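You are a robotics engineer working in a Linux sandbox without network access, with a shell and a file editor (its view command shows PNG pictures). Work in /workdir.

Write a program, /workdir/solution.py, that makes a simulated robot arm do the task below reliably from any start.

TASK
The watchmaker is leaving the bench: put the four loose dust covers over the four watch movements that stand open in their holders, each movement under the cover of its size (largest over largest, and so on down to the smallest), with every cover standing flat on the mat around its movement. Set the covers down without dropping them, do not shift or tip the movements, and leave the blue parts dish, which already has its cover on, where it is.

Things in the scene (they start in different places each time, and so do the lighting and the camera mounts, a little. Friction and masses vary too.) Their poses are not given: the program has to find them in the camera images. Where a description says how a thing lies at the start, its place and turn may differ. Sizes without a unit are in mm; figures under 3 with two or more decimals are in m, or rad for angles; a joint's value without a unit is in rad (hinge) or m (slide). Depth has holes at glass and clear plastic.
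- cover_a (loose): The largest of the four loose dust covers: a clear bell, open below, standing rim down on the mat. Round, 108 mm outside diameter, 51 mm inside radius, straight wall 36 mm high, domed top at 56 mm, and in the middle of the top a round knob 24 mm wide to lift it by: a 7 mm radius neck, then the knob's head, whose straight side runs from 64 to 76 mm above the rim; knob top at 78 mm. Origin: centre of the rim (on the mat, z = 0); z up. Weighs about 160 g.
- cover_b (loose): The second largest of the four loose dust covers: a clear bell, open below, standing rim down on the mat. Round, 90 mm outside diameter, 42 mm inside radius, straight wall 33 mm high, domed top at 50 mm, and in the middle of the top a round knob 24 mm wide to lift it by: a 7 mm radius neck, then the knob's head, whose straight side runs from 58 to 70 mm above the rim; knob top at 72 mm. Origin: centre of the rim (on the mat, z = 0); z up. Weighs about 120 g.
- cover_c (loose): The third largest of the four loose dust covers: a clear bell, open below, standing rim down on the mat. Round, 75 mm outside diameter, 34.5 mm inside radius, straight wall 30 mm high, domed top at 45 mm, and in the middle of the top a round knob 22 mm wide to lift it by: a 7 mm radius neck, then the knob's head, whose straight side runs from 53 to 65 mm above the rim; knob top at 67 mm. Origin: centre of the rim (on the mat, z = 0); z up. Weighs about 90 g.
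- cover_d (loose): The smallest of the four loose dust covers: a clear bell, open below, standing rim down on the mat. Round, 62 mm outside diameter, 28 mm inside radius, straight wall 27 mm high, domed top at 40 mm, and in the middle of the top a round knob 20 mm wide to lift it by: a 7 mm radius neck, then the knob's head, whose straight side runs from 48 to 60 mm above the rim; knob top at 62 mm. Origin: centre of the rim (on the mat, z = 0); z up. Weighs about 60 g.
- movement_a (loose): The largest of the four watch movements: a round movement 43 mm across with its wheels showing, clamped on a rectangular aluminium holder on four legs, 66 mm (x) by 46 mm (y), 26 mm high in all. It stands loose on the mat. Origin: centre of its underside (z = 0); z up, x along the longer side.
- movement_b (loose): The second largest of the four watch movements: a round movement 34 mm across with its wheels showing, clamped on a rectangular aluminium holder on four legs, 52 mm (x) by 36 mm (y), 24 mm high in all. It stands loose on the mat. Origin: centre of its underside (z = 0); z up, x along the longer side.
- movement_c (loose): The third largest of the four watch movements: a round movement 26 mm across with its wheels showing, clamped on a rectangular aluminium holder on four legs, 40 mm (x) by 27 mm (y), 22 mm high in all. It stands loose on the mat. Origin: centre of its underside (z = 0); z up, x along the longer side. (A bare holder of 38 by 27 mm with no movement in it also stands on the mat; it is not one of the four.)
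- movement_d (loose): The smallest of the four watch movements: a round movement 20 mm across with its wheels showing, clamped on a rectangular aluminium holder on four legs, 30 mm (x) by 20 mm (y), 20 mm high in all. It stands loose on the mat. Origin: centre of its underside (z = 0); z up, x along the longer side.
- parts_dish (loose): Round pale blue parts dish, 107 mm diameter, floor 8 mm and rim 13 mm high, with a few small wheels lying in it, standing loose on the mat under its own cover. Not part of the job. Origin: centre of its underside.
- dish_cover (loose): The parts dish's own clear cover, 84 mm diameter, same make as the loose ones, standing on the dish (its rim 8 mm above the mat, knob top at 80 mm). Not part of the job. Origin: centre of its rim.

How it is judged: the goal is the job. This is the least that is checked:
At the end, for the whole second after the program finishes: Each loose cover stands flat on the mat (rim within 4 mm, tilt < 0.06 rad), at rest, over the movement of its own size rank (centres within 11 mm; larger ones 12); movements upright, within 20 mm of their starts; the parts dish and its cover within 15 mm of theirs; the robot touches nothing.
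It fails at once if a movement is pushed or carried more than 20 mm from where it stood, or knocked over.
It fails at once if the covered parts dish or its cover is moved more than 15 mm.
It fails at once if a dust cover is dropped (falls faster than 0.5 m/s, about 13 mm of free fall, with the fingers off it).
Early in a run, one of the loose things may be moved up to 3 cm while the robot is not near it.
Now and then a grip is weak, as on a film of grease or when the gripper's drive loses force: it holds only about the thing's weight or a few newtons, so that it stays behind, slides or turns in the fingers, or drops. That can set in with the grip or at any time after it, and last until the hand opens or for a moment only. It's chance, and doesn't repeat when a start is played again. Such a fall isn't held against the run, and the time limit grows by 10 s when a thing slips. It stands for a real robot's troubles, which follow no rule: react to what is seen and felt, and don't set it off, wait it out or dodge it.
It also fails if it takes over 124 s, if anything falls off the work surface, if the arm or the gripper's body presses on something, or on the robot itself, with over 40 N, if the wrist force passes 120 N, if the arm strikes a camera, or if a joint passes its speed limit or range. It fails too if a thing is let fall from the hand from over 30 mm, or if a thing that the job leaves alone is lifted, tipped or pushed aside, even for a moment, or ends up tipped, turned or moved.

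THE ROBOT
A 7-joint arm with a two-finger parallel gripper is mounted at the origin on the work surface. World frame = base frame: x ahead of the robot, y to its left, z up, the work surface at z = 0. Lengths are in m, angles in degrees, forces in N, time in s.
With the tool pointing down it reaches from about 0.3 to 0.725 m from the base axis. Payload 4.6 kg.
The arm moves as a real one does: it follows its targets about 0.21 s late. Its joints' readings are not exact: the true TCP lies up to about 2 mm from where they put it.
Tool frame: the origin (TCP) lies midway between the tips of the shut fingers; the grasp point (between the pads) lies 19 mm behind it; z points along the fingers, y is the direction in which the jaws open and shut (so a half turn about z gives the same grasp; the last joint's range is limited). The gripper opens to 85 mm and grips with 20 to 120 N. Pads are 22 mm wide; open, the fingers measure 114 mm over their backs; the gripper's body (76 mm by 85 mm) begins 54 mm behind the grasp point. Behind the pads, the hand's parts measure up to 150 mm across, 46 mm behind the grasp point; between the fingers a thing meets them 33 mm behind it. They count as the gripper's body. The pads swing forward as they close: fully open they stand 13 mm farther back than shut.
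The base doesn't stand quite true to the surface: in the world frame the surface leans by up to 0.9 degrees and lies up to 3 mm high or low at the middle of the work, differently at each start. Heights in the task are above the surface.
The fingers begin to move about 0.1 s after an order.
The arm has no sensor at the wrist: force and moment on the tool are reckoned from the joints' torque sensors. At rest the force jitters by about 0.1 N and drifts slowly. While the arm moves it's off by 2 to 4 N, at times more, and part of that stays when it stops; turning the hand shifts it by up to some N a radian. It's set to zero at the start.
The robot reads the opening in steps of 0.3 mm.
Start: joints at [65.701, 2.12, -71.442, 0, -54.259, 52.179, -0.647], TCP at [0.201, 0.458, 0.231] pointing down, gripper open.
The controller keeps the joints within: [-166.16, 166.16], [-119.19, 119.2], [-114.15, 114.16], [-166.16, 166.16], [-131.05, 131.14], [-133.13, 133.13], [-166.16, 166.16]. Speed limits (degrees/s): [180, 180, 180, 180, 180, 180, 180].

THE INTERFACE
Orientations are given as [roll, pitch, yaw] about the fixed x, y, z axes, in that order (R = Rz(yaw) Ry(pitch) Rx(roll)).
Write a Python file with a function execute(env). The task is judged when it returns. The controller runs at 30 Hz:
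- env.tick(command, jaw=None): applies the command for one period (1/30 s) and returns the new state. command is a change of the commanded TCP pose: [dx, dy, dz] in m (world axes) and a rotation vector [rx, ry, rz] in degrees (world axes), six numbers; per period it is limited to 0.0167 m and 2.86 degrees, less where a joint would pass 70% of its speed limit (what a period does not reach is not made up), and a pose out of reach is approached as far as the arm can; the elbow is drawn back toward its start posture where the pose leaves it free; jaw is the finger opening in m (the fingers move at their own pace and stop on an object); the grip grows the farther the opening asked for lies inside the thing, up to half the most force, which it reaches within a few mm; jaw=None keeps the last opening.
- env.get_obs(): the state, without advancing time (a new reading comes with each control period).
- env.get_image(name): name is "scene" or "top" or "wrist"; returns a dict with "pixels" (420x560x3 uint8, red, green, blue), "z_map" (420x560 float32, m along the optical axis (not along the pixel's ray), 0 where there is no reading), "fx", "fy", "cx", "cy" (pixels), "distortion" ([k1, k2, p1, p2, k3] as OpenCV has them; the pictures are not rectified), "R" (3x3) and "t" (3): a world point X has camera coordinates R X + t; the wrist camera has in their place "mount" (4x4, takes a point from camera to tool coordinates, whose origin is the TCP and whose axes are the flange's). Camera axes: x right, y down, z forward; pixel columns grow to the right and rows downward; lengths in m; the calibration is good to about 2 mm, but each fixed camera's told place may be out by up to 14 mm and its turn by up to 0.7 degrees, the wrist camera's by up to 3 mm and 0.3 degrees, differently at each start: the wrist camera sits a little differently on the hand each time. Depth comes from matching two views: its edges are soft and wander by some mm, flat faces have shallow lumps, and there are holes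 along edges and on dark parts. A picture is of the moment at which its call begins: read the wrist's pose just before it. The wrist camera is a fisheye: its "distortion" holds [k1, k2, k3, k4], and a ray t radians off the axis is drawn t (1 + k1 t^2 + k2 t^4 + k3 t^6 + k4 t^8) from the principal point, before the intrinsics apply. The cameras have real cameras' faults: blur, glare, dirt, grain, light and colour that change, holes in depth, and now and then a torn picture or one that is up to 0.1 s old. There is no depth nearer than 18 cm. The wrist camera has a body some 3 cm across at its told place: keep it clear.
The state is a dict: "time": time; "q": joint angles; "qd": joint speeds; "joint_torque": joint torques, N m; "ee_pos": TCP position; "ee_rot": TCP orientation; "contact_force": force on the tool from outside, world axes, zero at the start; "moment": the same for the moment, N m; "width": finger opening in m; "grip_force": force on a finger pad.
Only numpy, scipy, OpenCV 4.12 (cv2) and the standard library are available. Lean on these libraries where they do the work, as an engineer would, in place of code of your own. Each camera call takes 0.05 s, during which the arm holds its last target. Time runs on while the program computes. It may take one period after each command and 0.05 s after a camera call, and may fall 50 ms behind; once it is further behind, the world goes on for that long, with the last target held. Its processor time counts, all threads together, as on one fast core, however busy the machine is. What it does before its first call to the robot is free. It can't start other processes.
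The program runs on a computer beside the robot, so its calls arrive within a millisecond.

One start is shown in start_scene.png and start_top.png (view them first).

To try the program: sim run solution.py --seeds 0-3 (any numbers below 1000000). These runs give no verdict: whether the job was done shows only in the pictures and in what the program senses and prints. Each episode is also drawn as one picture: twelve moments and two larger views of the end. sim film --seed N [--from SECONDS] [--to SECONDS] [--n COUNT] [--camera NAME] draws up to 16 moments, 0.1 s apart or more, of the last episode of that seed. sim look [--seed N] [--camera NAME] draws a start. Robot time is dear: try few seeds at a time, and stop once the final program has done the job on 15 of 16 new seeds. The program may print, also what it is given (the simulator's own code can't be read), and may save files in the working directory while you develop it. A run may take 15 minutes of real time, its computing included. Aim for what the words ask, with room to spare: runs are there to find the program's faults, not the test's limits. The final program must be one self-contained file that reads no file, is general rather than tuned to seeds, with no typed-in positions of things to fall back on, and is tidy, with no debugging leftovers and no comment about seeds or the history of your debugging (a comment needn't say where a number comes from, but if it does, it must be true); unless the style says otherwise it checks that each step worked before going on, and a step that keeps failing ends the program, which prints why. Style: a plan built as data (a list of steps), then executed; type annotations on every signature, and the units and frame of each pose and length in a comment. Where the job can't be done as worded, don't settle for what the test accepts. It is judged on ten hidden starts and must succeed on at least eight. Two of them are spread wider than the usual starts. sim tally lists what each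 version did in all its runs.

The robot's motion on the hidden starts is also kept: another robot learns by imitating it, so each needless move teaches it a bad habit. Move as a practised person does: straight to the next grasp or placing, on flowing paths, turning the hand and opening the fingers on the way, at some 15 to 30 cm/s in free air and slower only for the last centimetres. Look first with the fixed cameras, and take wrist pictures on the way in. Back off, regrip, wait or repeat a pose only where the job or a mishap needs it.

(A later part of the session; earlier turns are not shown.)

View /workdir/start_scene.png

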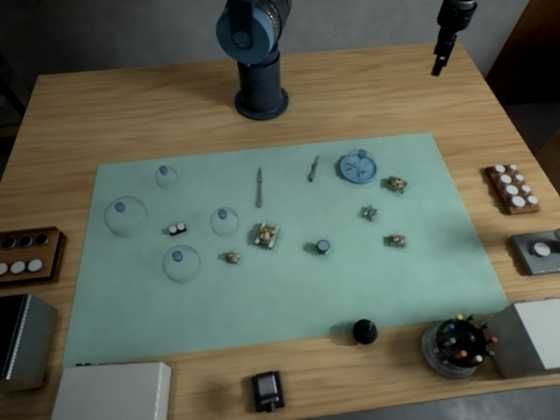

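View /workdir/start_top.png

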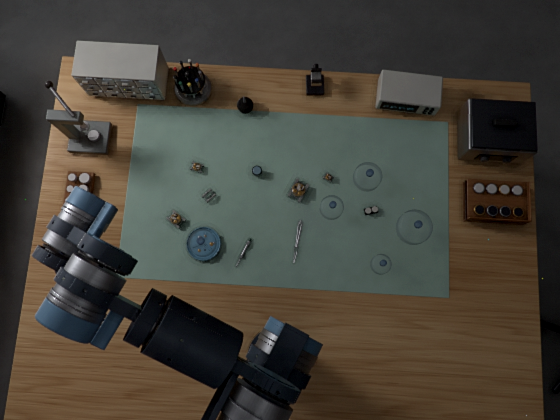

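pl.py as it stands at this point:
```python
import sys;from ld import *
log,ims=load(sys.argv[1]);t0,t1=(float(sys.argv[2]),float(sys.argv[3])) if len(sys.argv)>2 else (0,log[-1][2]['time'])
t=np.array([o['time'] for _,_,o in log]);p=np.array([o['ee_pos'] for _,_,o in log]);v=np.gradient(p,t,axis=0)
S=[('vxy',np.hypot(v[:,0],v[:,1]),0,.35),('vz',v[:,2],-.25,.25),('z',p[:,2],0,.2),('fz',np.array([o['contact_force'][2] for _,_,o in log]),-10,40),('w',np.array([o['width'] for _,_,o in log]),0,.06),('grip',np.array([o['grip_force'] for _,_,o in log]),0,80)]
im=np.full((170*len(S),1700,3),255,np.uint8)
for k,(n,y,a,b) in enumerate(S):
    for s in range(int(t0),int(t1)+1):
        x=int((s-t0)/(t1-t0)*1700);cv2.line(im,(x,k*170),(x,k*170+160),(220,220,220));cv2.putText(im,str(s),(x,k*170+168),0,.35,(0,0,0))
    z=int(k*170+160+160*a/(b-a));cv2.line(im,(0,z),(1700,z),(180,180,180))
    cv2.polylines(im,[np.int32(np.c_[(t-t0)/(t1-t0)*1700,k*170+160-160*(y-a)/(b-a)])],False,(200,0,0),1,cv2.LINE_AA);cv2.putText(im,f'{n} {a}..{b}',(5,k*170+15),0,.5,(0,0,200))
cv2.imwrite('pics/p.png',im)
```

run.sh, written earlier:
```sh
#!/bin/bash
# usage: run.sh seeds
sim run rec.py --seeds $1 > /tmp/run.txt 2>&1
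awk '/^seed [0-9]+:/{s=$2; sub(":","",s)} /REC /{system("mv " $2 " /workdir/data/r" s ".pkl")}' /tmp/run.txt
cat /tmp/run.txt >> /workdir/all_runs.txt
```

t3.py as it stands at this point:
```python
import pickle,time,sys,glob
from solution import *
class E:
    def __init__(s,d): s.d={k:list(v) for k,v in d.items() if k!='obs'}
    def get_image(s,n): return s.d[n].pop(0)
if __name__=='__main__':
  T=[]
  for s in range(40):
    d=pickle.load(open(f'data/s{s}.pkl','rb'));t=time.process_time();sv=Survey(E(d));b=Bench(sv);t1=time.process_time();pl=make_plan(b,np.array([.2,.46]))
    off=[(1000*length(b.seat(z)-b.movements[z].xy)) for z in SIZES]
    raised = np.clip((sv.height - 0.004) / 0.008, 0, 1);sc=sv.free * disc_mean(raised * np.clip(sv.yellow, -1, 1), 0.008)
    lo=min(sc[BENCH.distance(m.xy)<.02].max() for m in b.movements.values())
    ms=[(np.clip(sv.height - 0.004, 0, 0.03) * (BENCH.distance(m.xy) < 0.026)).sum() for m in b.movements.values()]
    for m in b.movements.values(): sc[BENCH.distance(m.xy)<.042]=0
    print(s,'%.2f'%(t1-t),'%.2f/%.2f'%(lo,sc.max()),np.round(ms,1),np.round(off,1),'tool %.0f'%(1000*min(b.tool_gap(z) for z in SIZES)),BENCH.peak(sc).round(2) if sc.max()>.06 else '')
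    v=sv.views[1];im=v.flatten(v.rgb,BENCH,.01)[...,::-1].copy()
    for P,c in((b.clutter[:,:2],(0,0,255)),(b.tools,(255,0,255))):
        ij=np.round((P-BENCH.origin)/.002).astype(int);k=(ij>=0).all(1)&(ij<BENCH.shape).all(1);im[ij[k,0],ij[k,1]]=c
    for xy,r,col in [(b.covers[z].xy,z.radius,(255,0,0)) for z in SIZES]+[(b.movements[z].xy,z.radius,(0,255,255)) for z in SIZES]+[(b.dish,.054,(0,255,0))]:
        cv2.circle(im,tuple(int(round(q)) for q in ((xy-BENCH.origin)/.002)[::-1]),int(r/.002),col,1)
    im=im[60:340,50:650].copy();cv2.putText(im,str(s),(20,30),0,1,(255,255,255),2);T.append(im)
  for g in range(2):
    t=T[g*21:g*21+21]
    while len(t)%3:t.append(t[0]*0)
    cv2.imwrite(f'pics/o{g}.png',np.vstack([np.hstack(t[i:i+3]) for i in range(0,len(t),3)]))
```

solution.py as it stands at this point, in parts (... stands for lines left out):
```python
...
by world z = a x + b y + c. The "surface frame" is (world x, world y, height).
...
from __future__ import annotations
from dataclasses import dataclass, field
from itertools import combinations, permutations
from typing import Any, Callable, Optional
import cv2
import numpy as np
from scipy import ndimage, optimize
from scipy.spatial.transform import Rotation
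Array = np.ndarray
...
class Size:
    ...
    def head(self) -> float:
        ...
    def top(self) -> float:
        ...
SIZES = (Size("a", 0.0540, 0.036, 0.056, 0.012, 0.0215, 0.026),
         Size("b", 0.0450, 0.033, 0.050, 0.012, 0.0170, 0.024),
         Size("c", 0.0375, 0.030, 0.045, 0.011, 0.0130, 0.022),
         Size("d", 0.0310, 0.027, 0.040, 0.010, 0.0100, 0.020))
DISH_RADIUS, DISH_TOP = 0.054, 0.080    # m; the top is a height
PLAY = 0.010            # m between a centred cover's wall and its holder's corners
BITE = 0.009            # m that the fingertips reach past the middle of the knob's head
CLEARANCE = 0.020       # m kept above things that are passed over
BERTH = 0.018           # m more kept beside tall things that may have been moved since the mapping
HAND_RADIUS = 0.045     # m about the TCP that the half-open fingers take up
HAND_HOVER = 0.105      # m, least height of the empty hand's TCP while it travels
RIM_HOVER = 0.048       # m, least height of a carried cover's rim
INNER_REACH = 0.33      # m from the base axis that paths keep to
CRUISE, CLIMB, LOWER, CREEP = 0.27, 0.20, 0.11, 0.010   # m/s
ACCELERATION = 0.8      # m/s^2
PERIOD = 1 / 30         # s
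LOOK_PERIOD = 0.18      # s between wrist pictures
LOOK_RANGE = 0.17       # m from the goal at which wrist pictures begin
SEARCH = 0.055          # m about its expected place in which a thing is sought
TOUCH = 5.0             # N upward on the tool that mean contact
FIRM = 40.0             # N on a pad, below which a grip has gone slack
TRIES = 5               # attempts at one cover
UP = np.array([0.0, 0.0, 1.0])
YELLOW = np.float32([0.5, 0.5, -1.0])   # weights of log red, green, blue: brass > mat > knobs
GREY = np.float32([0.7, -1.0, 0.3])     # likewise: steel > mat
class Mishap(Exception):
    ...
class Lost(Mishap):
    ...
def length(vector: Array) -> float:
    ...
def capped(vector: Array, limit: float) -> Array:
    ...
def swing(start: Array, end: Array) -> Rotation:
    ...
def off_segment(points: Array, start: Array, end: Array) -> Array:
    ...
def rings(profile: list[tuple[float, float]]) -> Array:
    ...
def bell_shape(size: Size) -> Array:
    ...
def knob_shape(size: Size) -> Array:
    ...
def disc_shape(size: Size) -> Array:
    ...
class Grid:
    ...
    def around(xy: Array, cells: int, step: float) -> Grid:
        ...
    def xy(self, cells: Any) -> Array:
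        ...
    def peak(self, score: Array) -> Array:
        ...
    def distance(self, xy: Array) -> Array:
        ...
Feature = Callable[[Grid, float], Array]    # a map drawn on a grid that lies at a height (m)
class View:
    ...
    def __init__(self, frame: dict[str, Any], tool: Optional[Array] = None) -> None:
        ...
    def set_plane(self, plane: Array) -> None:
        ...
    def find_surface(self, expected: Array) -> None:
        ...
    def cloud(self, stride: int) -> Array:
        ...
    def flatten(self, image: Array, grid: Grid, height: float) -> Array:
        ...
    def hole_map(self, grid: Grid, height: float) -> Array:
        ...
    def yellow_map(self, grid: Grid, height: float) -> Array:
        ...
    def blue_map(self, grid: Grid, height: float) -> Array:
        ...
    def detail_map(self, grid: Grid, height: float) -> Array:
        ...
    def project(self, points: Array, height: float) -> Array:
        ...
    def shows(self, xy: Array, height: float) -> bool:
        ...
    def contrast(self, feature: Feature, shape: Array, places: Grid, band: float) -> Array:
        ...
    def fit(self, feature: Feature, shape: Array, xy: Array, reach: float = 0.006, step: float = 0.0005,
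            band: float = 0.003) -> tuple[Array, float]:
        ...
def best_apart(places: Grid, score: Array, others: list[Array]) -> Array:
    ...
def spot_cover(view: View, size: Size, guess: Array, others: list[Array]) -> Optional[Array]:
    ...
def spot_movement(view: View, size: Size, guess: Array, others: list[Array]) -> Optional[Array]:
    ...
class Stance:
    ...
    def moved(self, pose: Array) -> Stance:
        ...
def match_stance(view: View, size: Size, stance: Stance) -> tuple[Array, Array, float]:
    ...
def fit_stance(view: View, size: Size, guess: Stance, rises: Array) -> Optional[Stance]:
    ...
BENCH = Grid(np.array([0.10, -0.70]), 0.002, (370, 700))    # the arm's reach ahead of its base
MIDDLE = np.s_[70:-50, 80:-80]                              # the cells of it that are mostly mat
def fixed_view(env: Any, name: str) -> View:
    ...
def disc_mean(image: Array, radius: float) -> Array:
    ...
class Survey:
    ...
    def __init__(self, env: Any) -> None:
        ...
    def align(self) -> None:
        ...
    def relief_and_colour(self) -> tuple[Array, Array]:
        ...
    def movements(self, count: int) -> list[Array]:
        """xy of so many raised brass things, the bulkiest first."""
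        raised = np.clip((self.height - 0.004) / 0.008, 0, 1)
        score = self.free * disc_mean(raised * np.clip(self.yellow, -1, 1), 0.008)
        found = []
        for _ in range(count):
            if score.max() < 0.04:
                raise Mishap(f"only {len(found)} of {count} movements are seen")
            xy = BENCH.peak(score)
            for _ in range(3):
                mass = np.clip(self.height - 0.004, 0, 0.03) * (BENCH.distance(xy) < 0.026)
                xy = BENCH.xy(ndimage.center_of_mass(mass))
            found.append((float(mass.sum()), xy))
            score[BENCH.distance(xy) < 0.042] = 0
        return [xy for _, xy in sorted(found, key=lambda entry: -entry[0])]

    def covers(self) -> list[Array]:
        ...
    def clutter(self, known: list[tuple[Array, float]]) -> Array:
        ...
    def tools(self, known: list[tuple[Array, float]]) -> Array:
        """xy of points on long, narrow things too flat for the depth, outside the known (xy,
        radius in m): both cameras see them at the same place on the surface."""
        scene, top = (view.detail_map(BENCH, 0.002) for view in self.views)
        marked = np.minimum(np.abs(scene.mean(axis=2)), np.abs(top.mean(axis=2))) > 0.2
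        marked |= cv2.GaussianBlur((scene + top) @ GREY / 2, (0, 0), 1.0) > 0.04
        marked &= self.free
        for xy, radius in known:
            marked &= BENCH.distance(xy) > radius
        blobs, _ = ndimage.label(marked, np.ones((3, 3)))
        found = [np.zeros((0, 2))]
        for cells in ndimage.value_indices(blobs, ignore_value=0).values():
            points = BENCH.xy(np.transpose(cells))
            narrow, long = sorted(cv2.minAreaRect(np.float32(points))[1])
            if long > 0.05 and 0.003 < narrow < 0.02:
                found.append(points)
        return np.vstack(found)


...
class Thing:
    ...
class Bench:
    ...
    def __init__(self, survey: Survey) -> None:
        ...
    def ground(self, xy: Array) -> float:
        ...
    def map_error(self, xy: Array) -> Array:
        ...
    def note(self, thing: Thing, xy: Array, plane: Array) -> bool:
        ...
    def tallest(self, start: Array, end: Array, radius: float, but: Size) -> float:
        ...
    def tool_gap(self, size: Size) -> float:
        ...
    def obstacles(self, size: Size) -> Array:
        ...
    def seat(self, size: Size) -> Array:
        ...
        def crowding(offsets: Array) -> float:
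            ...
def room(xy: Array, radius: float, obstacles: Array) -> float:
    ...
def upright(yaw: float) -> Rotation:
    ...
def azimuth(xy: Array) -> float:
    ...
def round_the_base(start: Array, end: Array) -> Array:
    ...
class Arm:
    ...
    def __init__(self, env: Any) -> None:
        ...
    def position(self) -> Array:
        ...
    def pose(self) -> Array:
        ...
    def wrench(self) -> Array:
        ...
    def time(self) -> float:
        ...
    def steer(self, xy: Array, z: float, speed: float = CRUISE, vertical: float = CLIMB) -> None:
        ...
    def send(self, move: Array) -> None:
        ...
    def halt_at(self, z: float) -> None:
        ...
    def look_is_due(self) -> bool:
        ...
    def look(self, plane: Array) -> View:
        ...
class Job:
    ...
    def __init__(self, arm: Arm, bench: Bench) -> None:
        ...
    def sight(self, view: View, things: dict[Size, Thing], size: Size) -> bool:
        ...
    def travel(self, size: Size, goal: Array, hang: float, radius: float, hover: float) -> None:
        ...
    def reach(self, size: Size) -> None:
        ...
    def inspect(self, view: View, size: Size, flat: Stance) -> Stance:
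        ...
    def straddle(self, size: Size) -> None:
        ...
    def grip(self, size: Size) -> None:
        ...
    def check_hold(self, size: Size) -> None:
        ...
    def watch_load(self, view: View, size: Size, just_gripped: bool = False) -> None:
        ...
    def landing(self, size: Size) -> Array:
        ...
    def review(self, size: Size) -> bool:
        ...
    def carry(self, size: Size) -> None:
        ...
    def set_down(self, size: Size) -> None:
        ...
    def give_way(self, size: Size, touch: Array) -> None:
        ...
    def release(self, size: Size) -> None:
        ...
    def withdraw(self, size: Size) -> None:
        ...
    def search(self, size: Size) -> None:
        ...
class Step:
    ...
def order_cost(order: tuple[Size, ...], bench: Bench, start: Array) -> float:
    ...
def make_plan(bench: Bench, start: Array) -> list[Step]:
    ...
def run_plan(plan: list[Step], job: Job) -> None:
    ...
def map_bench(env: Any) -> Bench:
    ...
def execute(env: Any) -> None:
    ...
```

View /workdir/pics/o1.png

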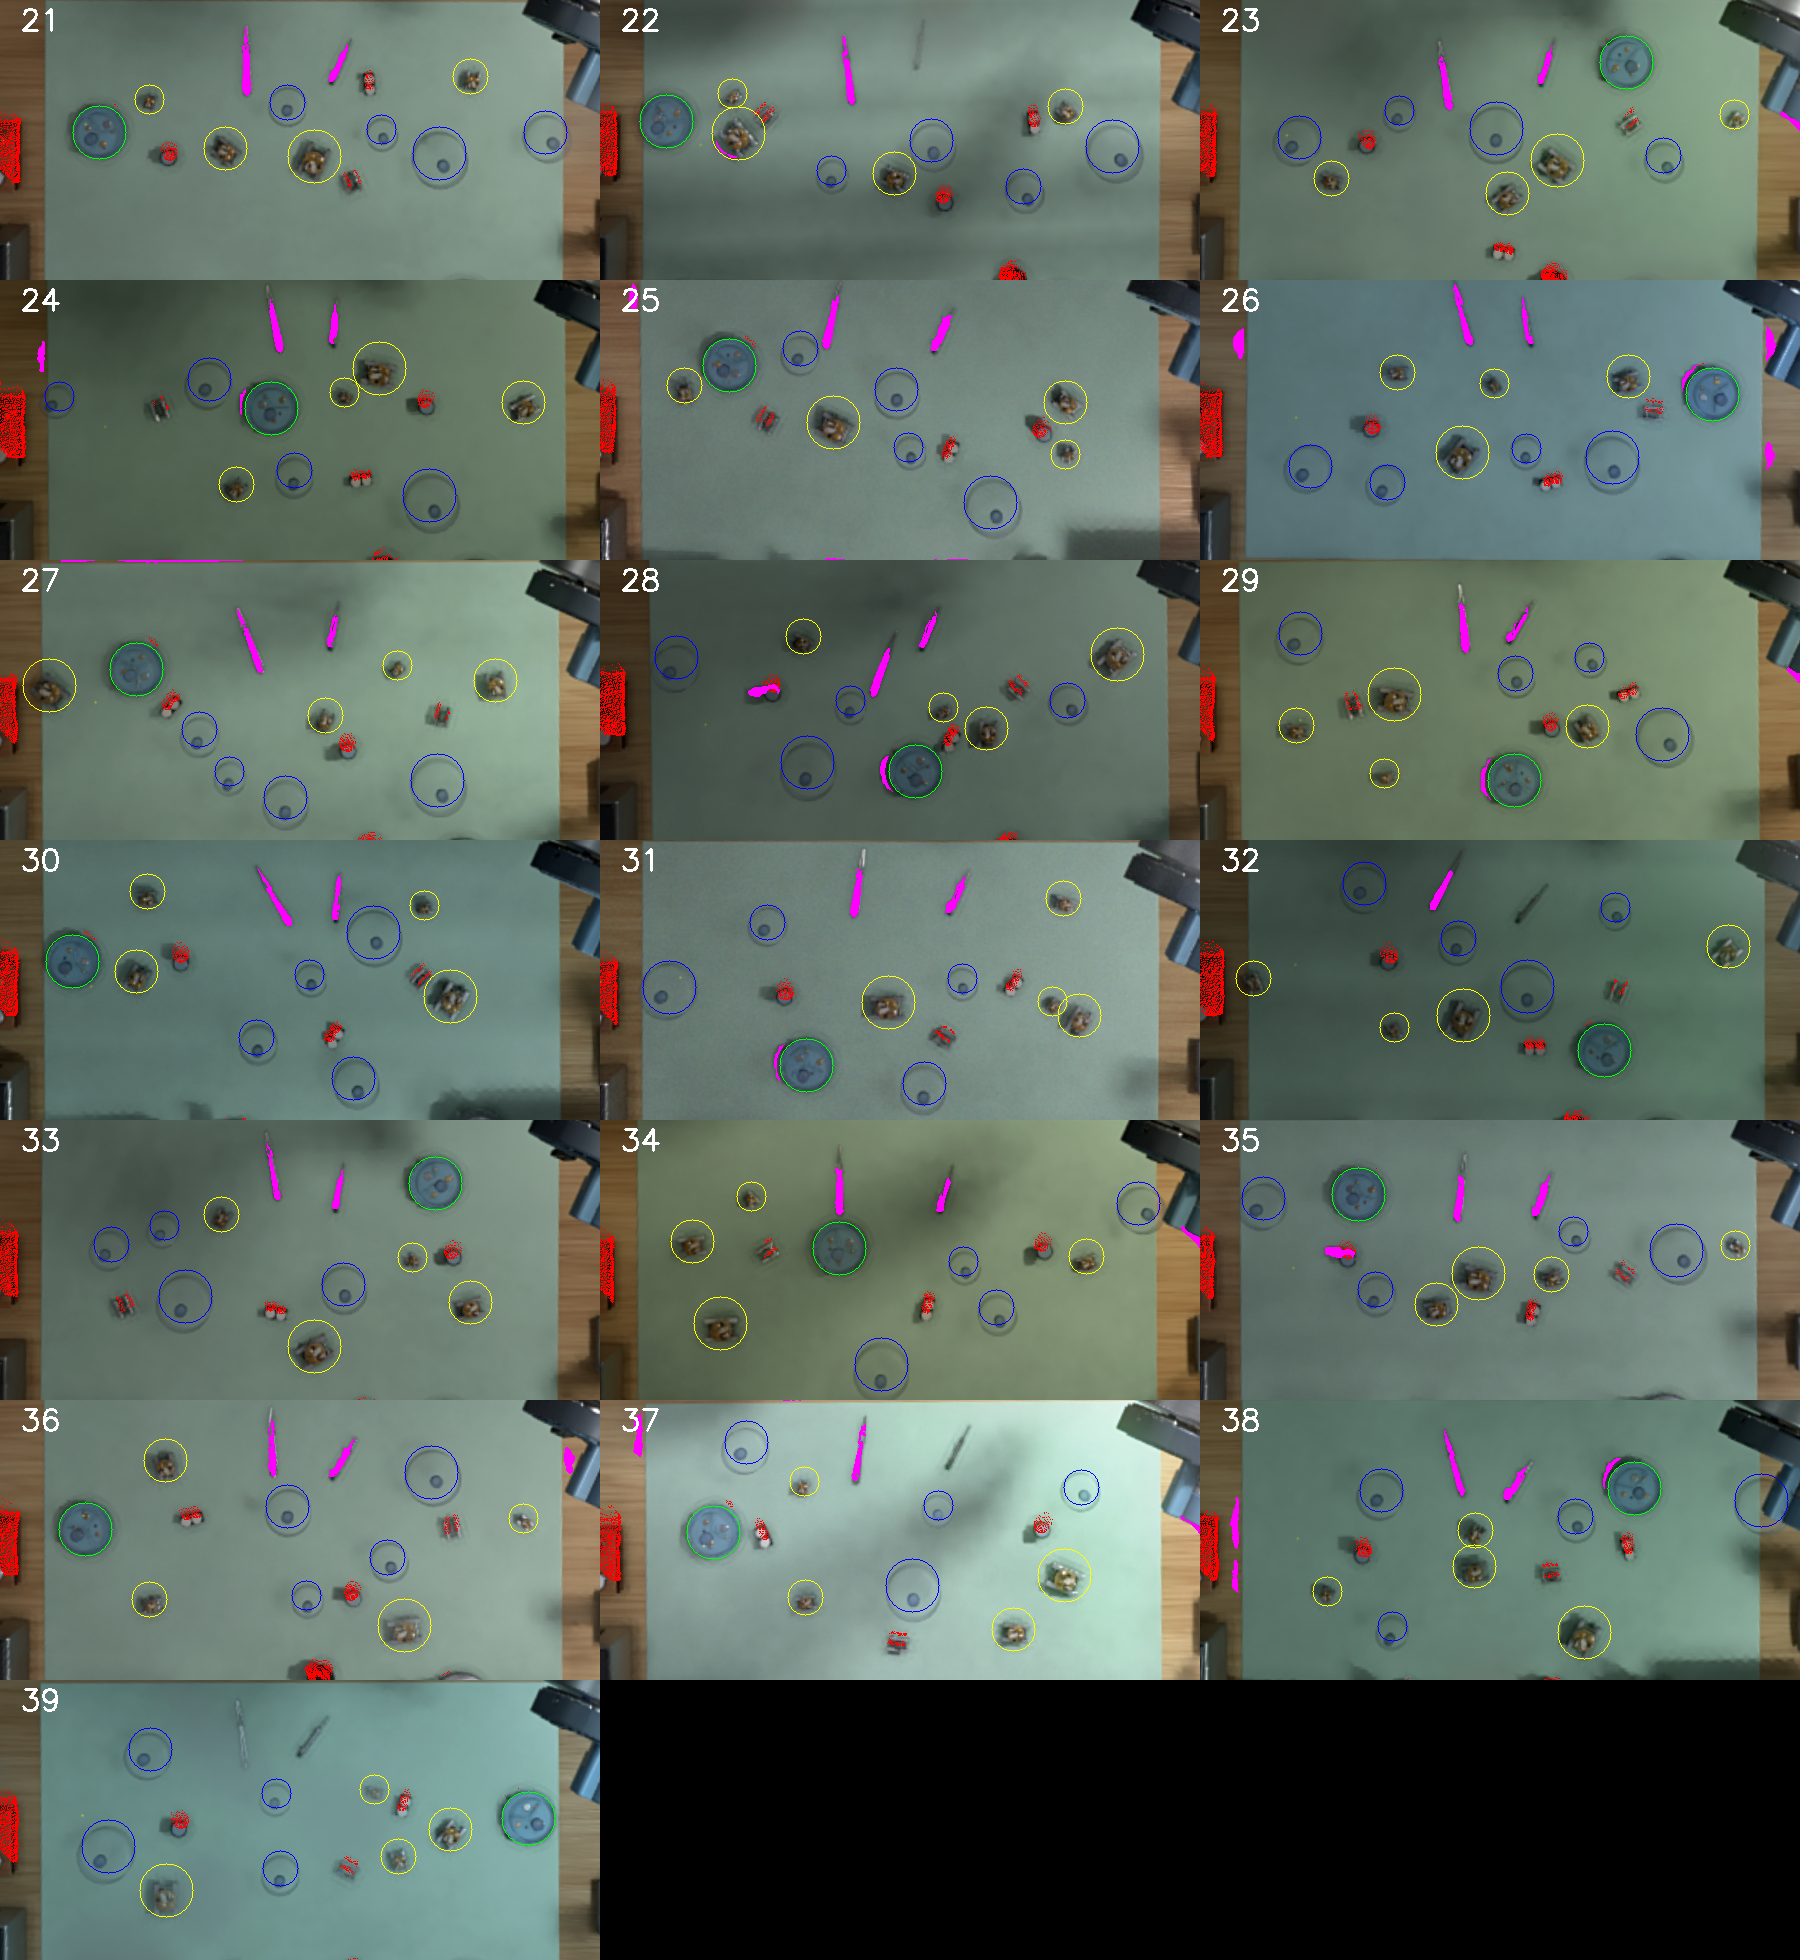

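```bash
cd /workdir; python3 - <<'E'
s=open('solution.py').read()
s=s.replace("""        raised = np.clip((self.height - 0.004) / 0.008, 0, 1)
""","""        raised = np.clip((self.height - 0.004) / 0.008, 0, 1) * (cv2.dilate(self.height, np.ones((9, 9))) < 0.045)
""")
s=s.replace("""        marked &= self.free
        for xy, radius in known:
            marked &= BENCH.distance(xy) > radius
        blobs, _ = ndimage.label(marked, np.ones((3, 3)))
""","""        beyond = np.min([BENCH.distance(xy) - radius for xy, radius in known], axis=0)     # m
        blobs, _ = ndimage.label(marked & self.free & (beyond > 0), np.ones((3, 3)))
""")
s=s.replace("""            if long > 0.05 and 0.003 < narrow < 0.02:
""","""            is_shadow = beyond[cells].max() < 0.03 or self.height[cells].max() > 0.015
            if long > 0.05 and 0.003 < narrow < 0.02 and not is_shadow:
""")
open('solution.py','w').write(s)
E
sed -i 's/raised = np.clip((sv.height - 0.004) \/ 0.008, 0, 1);/raised = np.clip((sv.height - 0.004) \/ 0.008, 0, 1)*(cv2.dilate(sv.height, np.ones((9, 9))) < 0.045);/' t3.py; OMP_NUM_THREADS=1 OPENBLAS_NUM_THREADS=1 python3 t3.py | awk '{print $1,$3,$(NF-1),$NF}' | paste - - - -
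./run.sh 42; cat /tmp/run.txt | grep -v "REC\|printed"; python3 pl.py 42
```

View /workdir/pics/p.png

```text
0 0.24/0.02 tool 80	1 0.22/0.06 [0.5 0.23]	2 0.29/0.03 tool 125	3 0.18/0.05 tool 28
4 0.16/0.02 tool 82	5 0.17/0.02 tool 73	6 0.21/0.02 tool 101	7 0.21/0.02 tool 61
8 0.21/0.06 tool 44	9 0.17/0.03 tool 118	10 0.20/0.05 tool 25	11 0.21/0.04 tool -8
12 0.19/0.02 tool 90	13 0.15/0.01 tool 15	14 0.22/0.01 tool 89	15 0.18/0.02 tool 187
16 0.20/0.02 tool 65	17 0.14/0.04 tool 18	18 0.26/0.03 tool 114	19 0.25/0.02 tool 86
20 0.26/0.06 tool 15	21 0.29/0.01 tool 69	22 0.20/0.02 tool 117	23 0.21/0.08 [0.79 0.09]
24 0.21/0.02 tool 51	25 0.22/0.03 tool 93	26 0.23/0.03 tool 59	27 0.23/0.03 tool 100
28 0.21/0.04 tool 95	29 0.21/0.04 tool 110	30 0.20/0.01 tool 139	31 0.16/0.05 tool 129
32 0.19/0.03 tool 165	33 0.24/0.03 tool 73	34 0.26/0.03 tool 137	35 0.15/0.02 tool 58
36 0.15/0.09 [0.79 0.05]	37 0.21/0.02 tool 65	38 0.25/0.06 [0.52 0.25]	39 0.15/0.02 tool 946
seed 42: ran (30.47 s, 0.61 s of it while the program computed)
  peaks (forces smoothed over 0.04 s; joint_speed as a share of its limit): {'wrist_N': 23.76, 'joint_speed': 0.29}
    TOUCH 6.78 0.0018 [0. 0.] [-2.9  0.5 18.1  0.   0.5 -0. ] -0.008
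    7.2 s: cover a is on, 1.2 mm off centre
    TOUCH 12.79 0.0001 [0. 0.] [-1.9 -1.5 15.6 -0.2  0.6  0. ] 0.068
    13.3 s: cover b is on, 0.6 mm off centre
    SHIFT 18.16 Stance(head=array([-0.0008067 , -0.00097109, -0.00254401]), axis=array([-0.00236251, -0.01060288, -0.999941  ]))
    TOUCH 20.38 -0.001 [0. 0.] [-2.3  1.1 12.1  0.3  0.4  0.1] 0.079
    20.8 s: cover c is on, 1.3 mm off centre
    TOUCH 27.86 0.0001 [0. 0.] [-1.  -1.9  9.5 -0.2  0.6 -0.1] 0.246
    28.3 s: cover d is on, 1.0 mm off centre
    all four covers are on after 28.8 s
    but cover a is not quite flat: its rim rests on something that lies beside the movement
seed 42 drawn, picture: /workdir/pics/film_53_42.png
1 run
```

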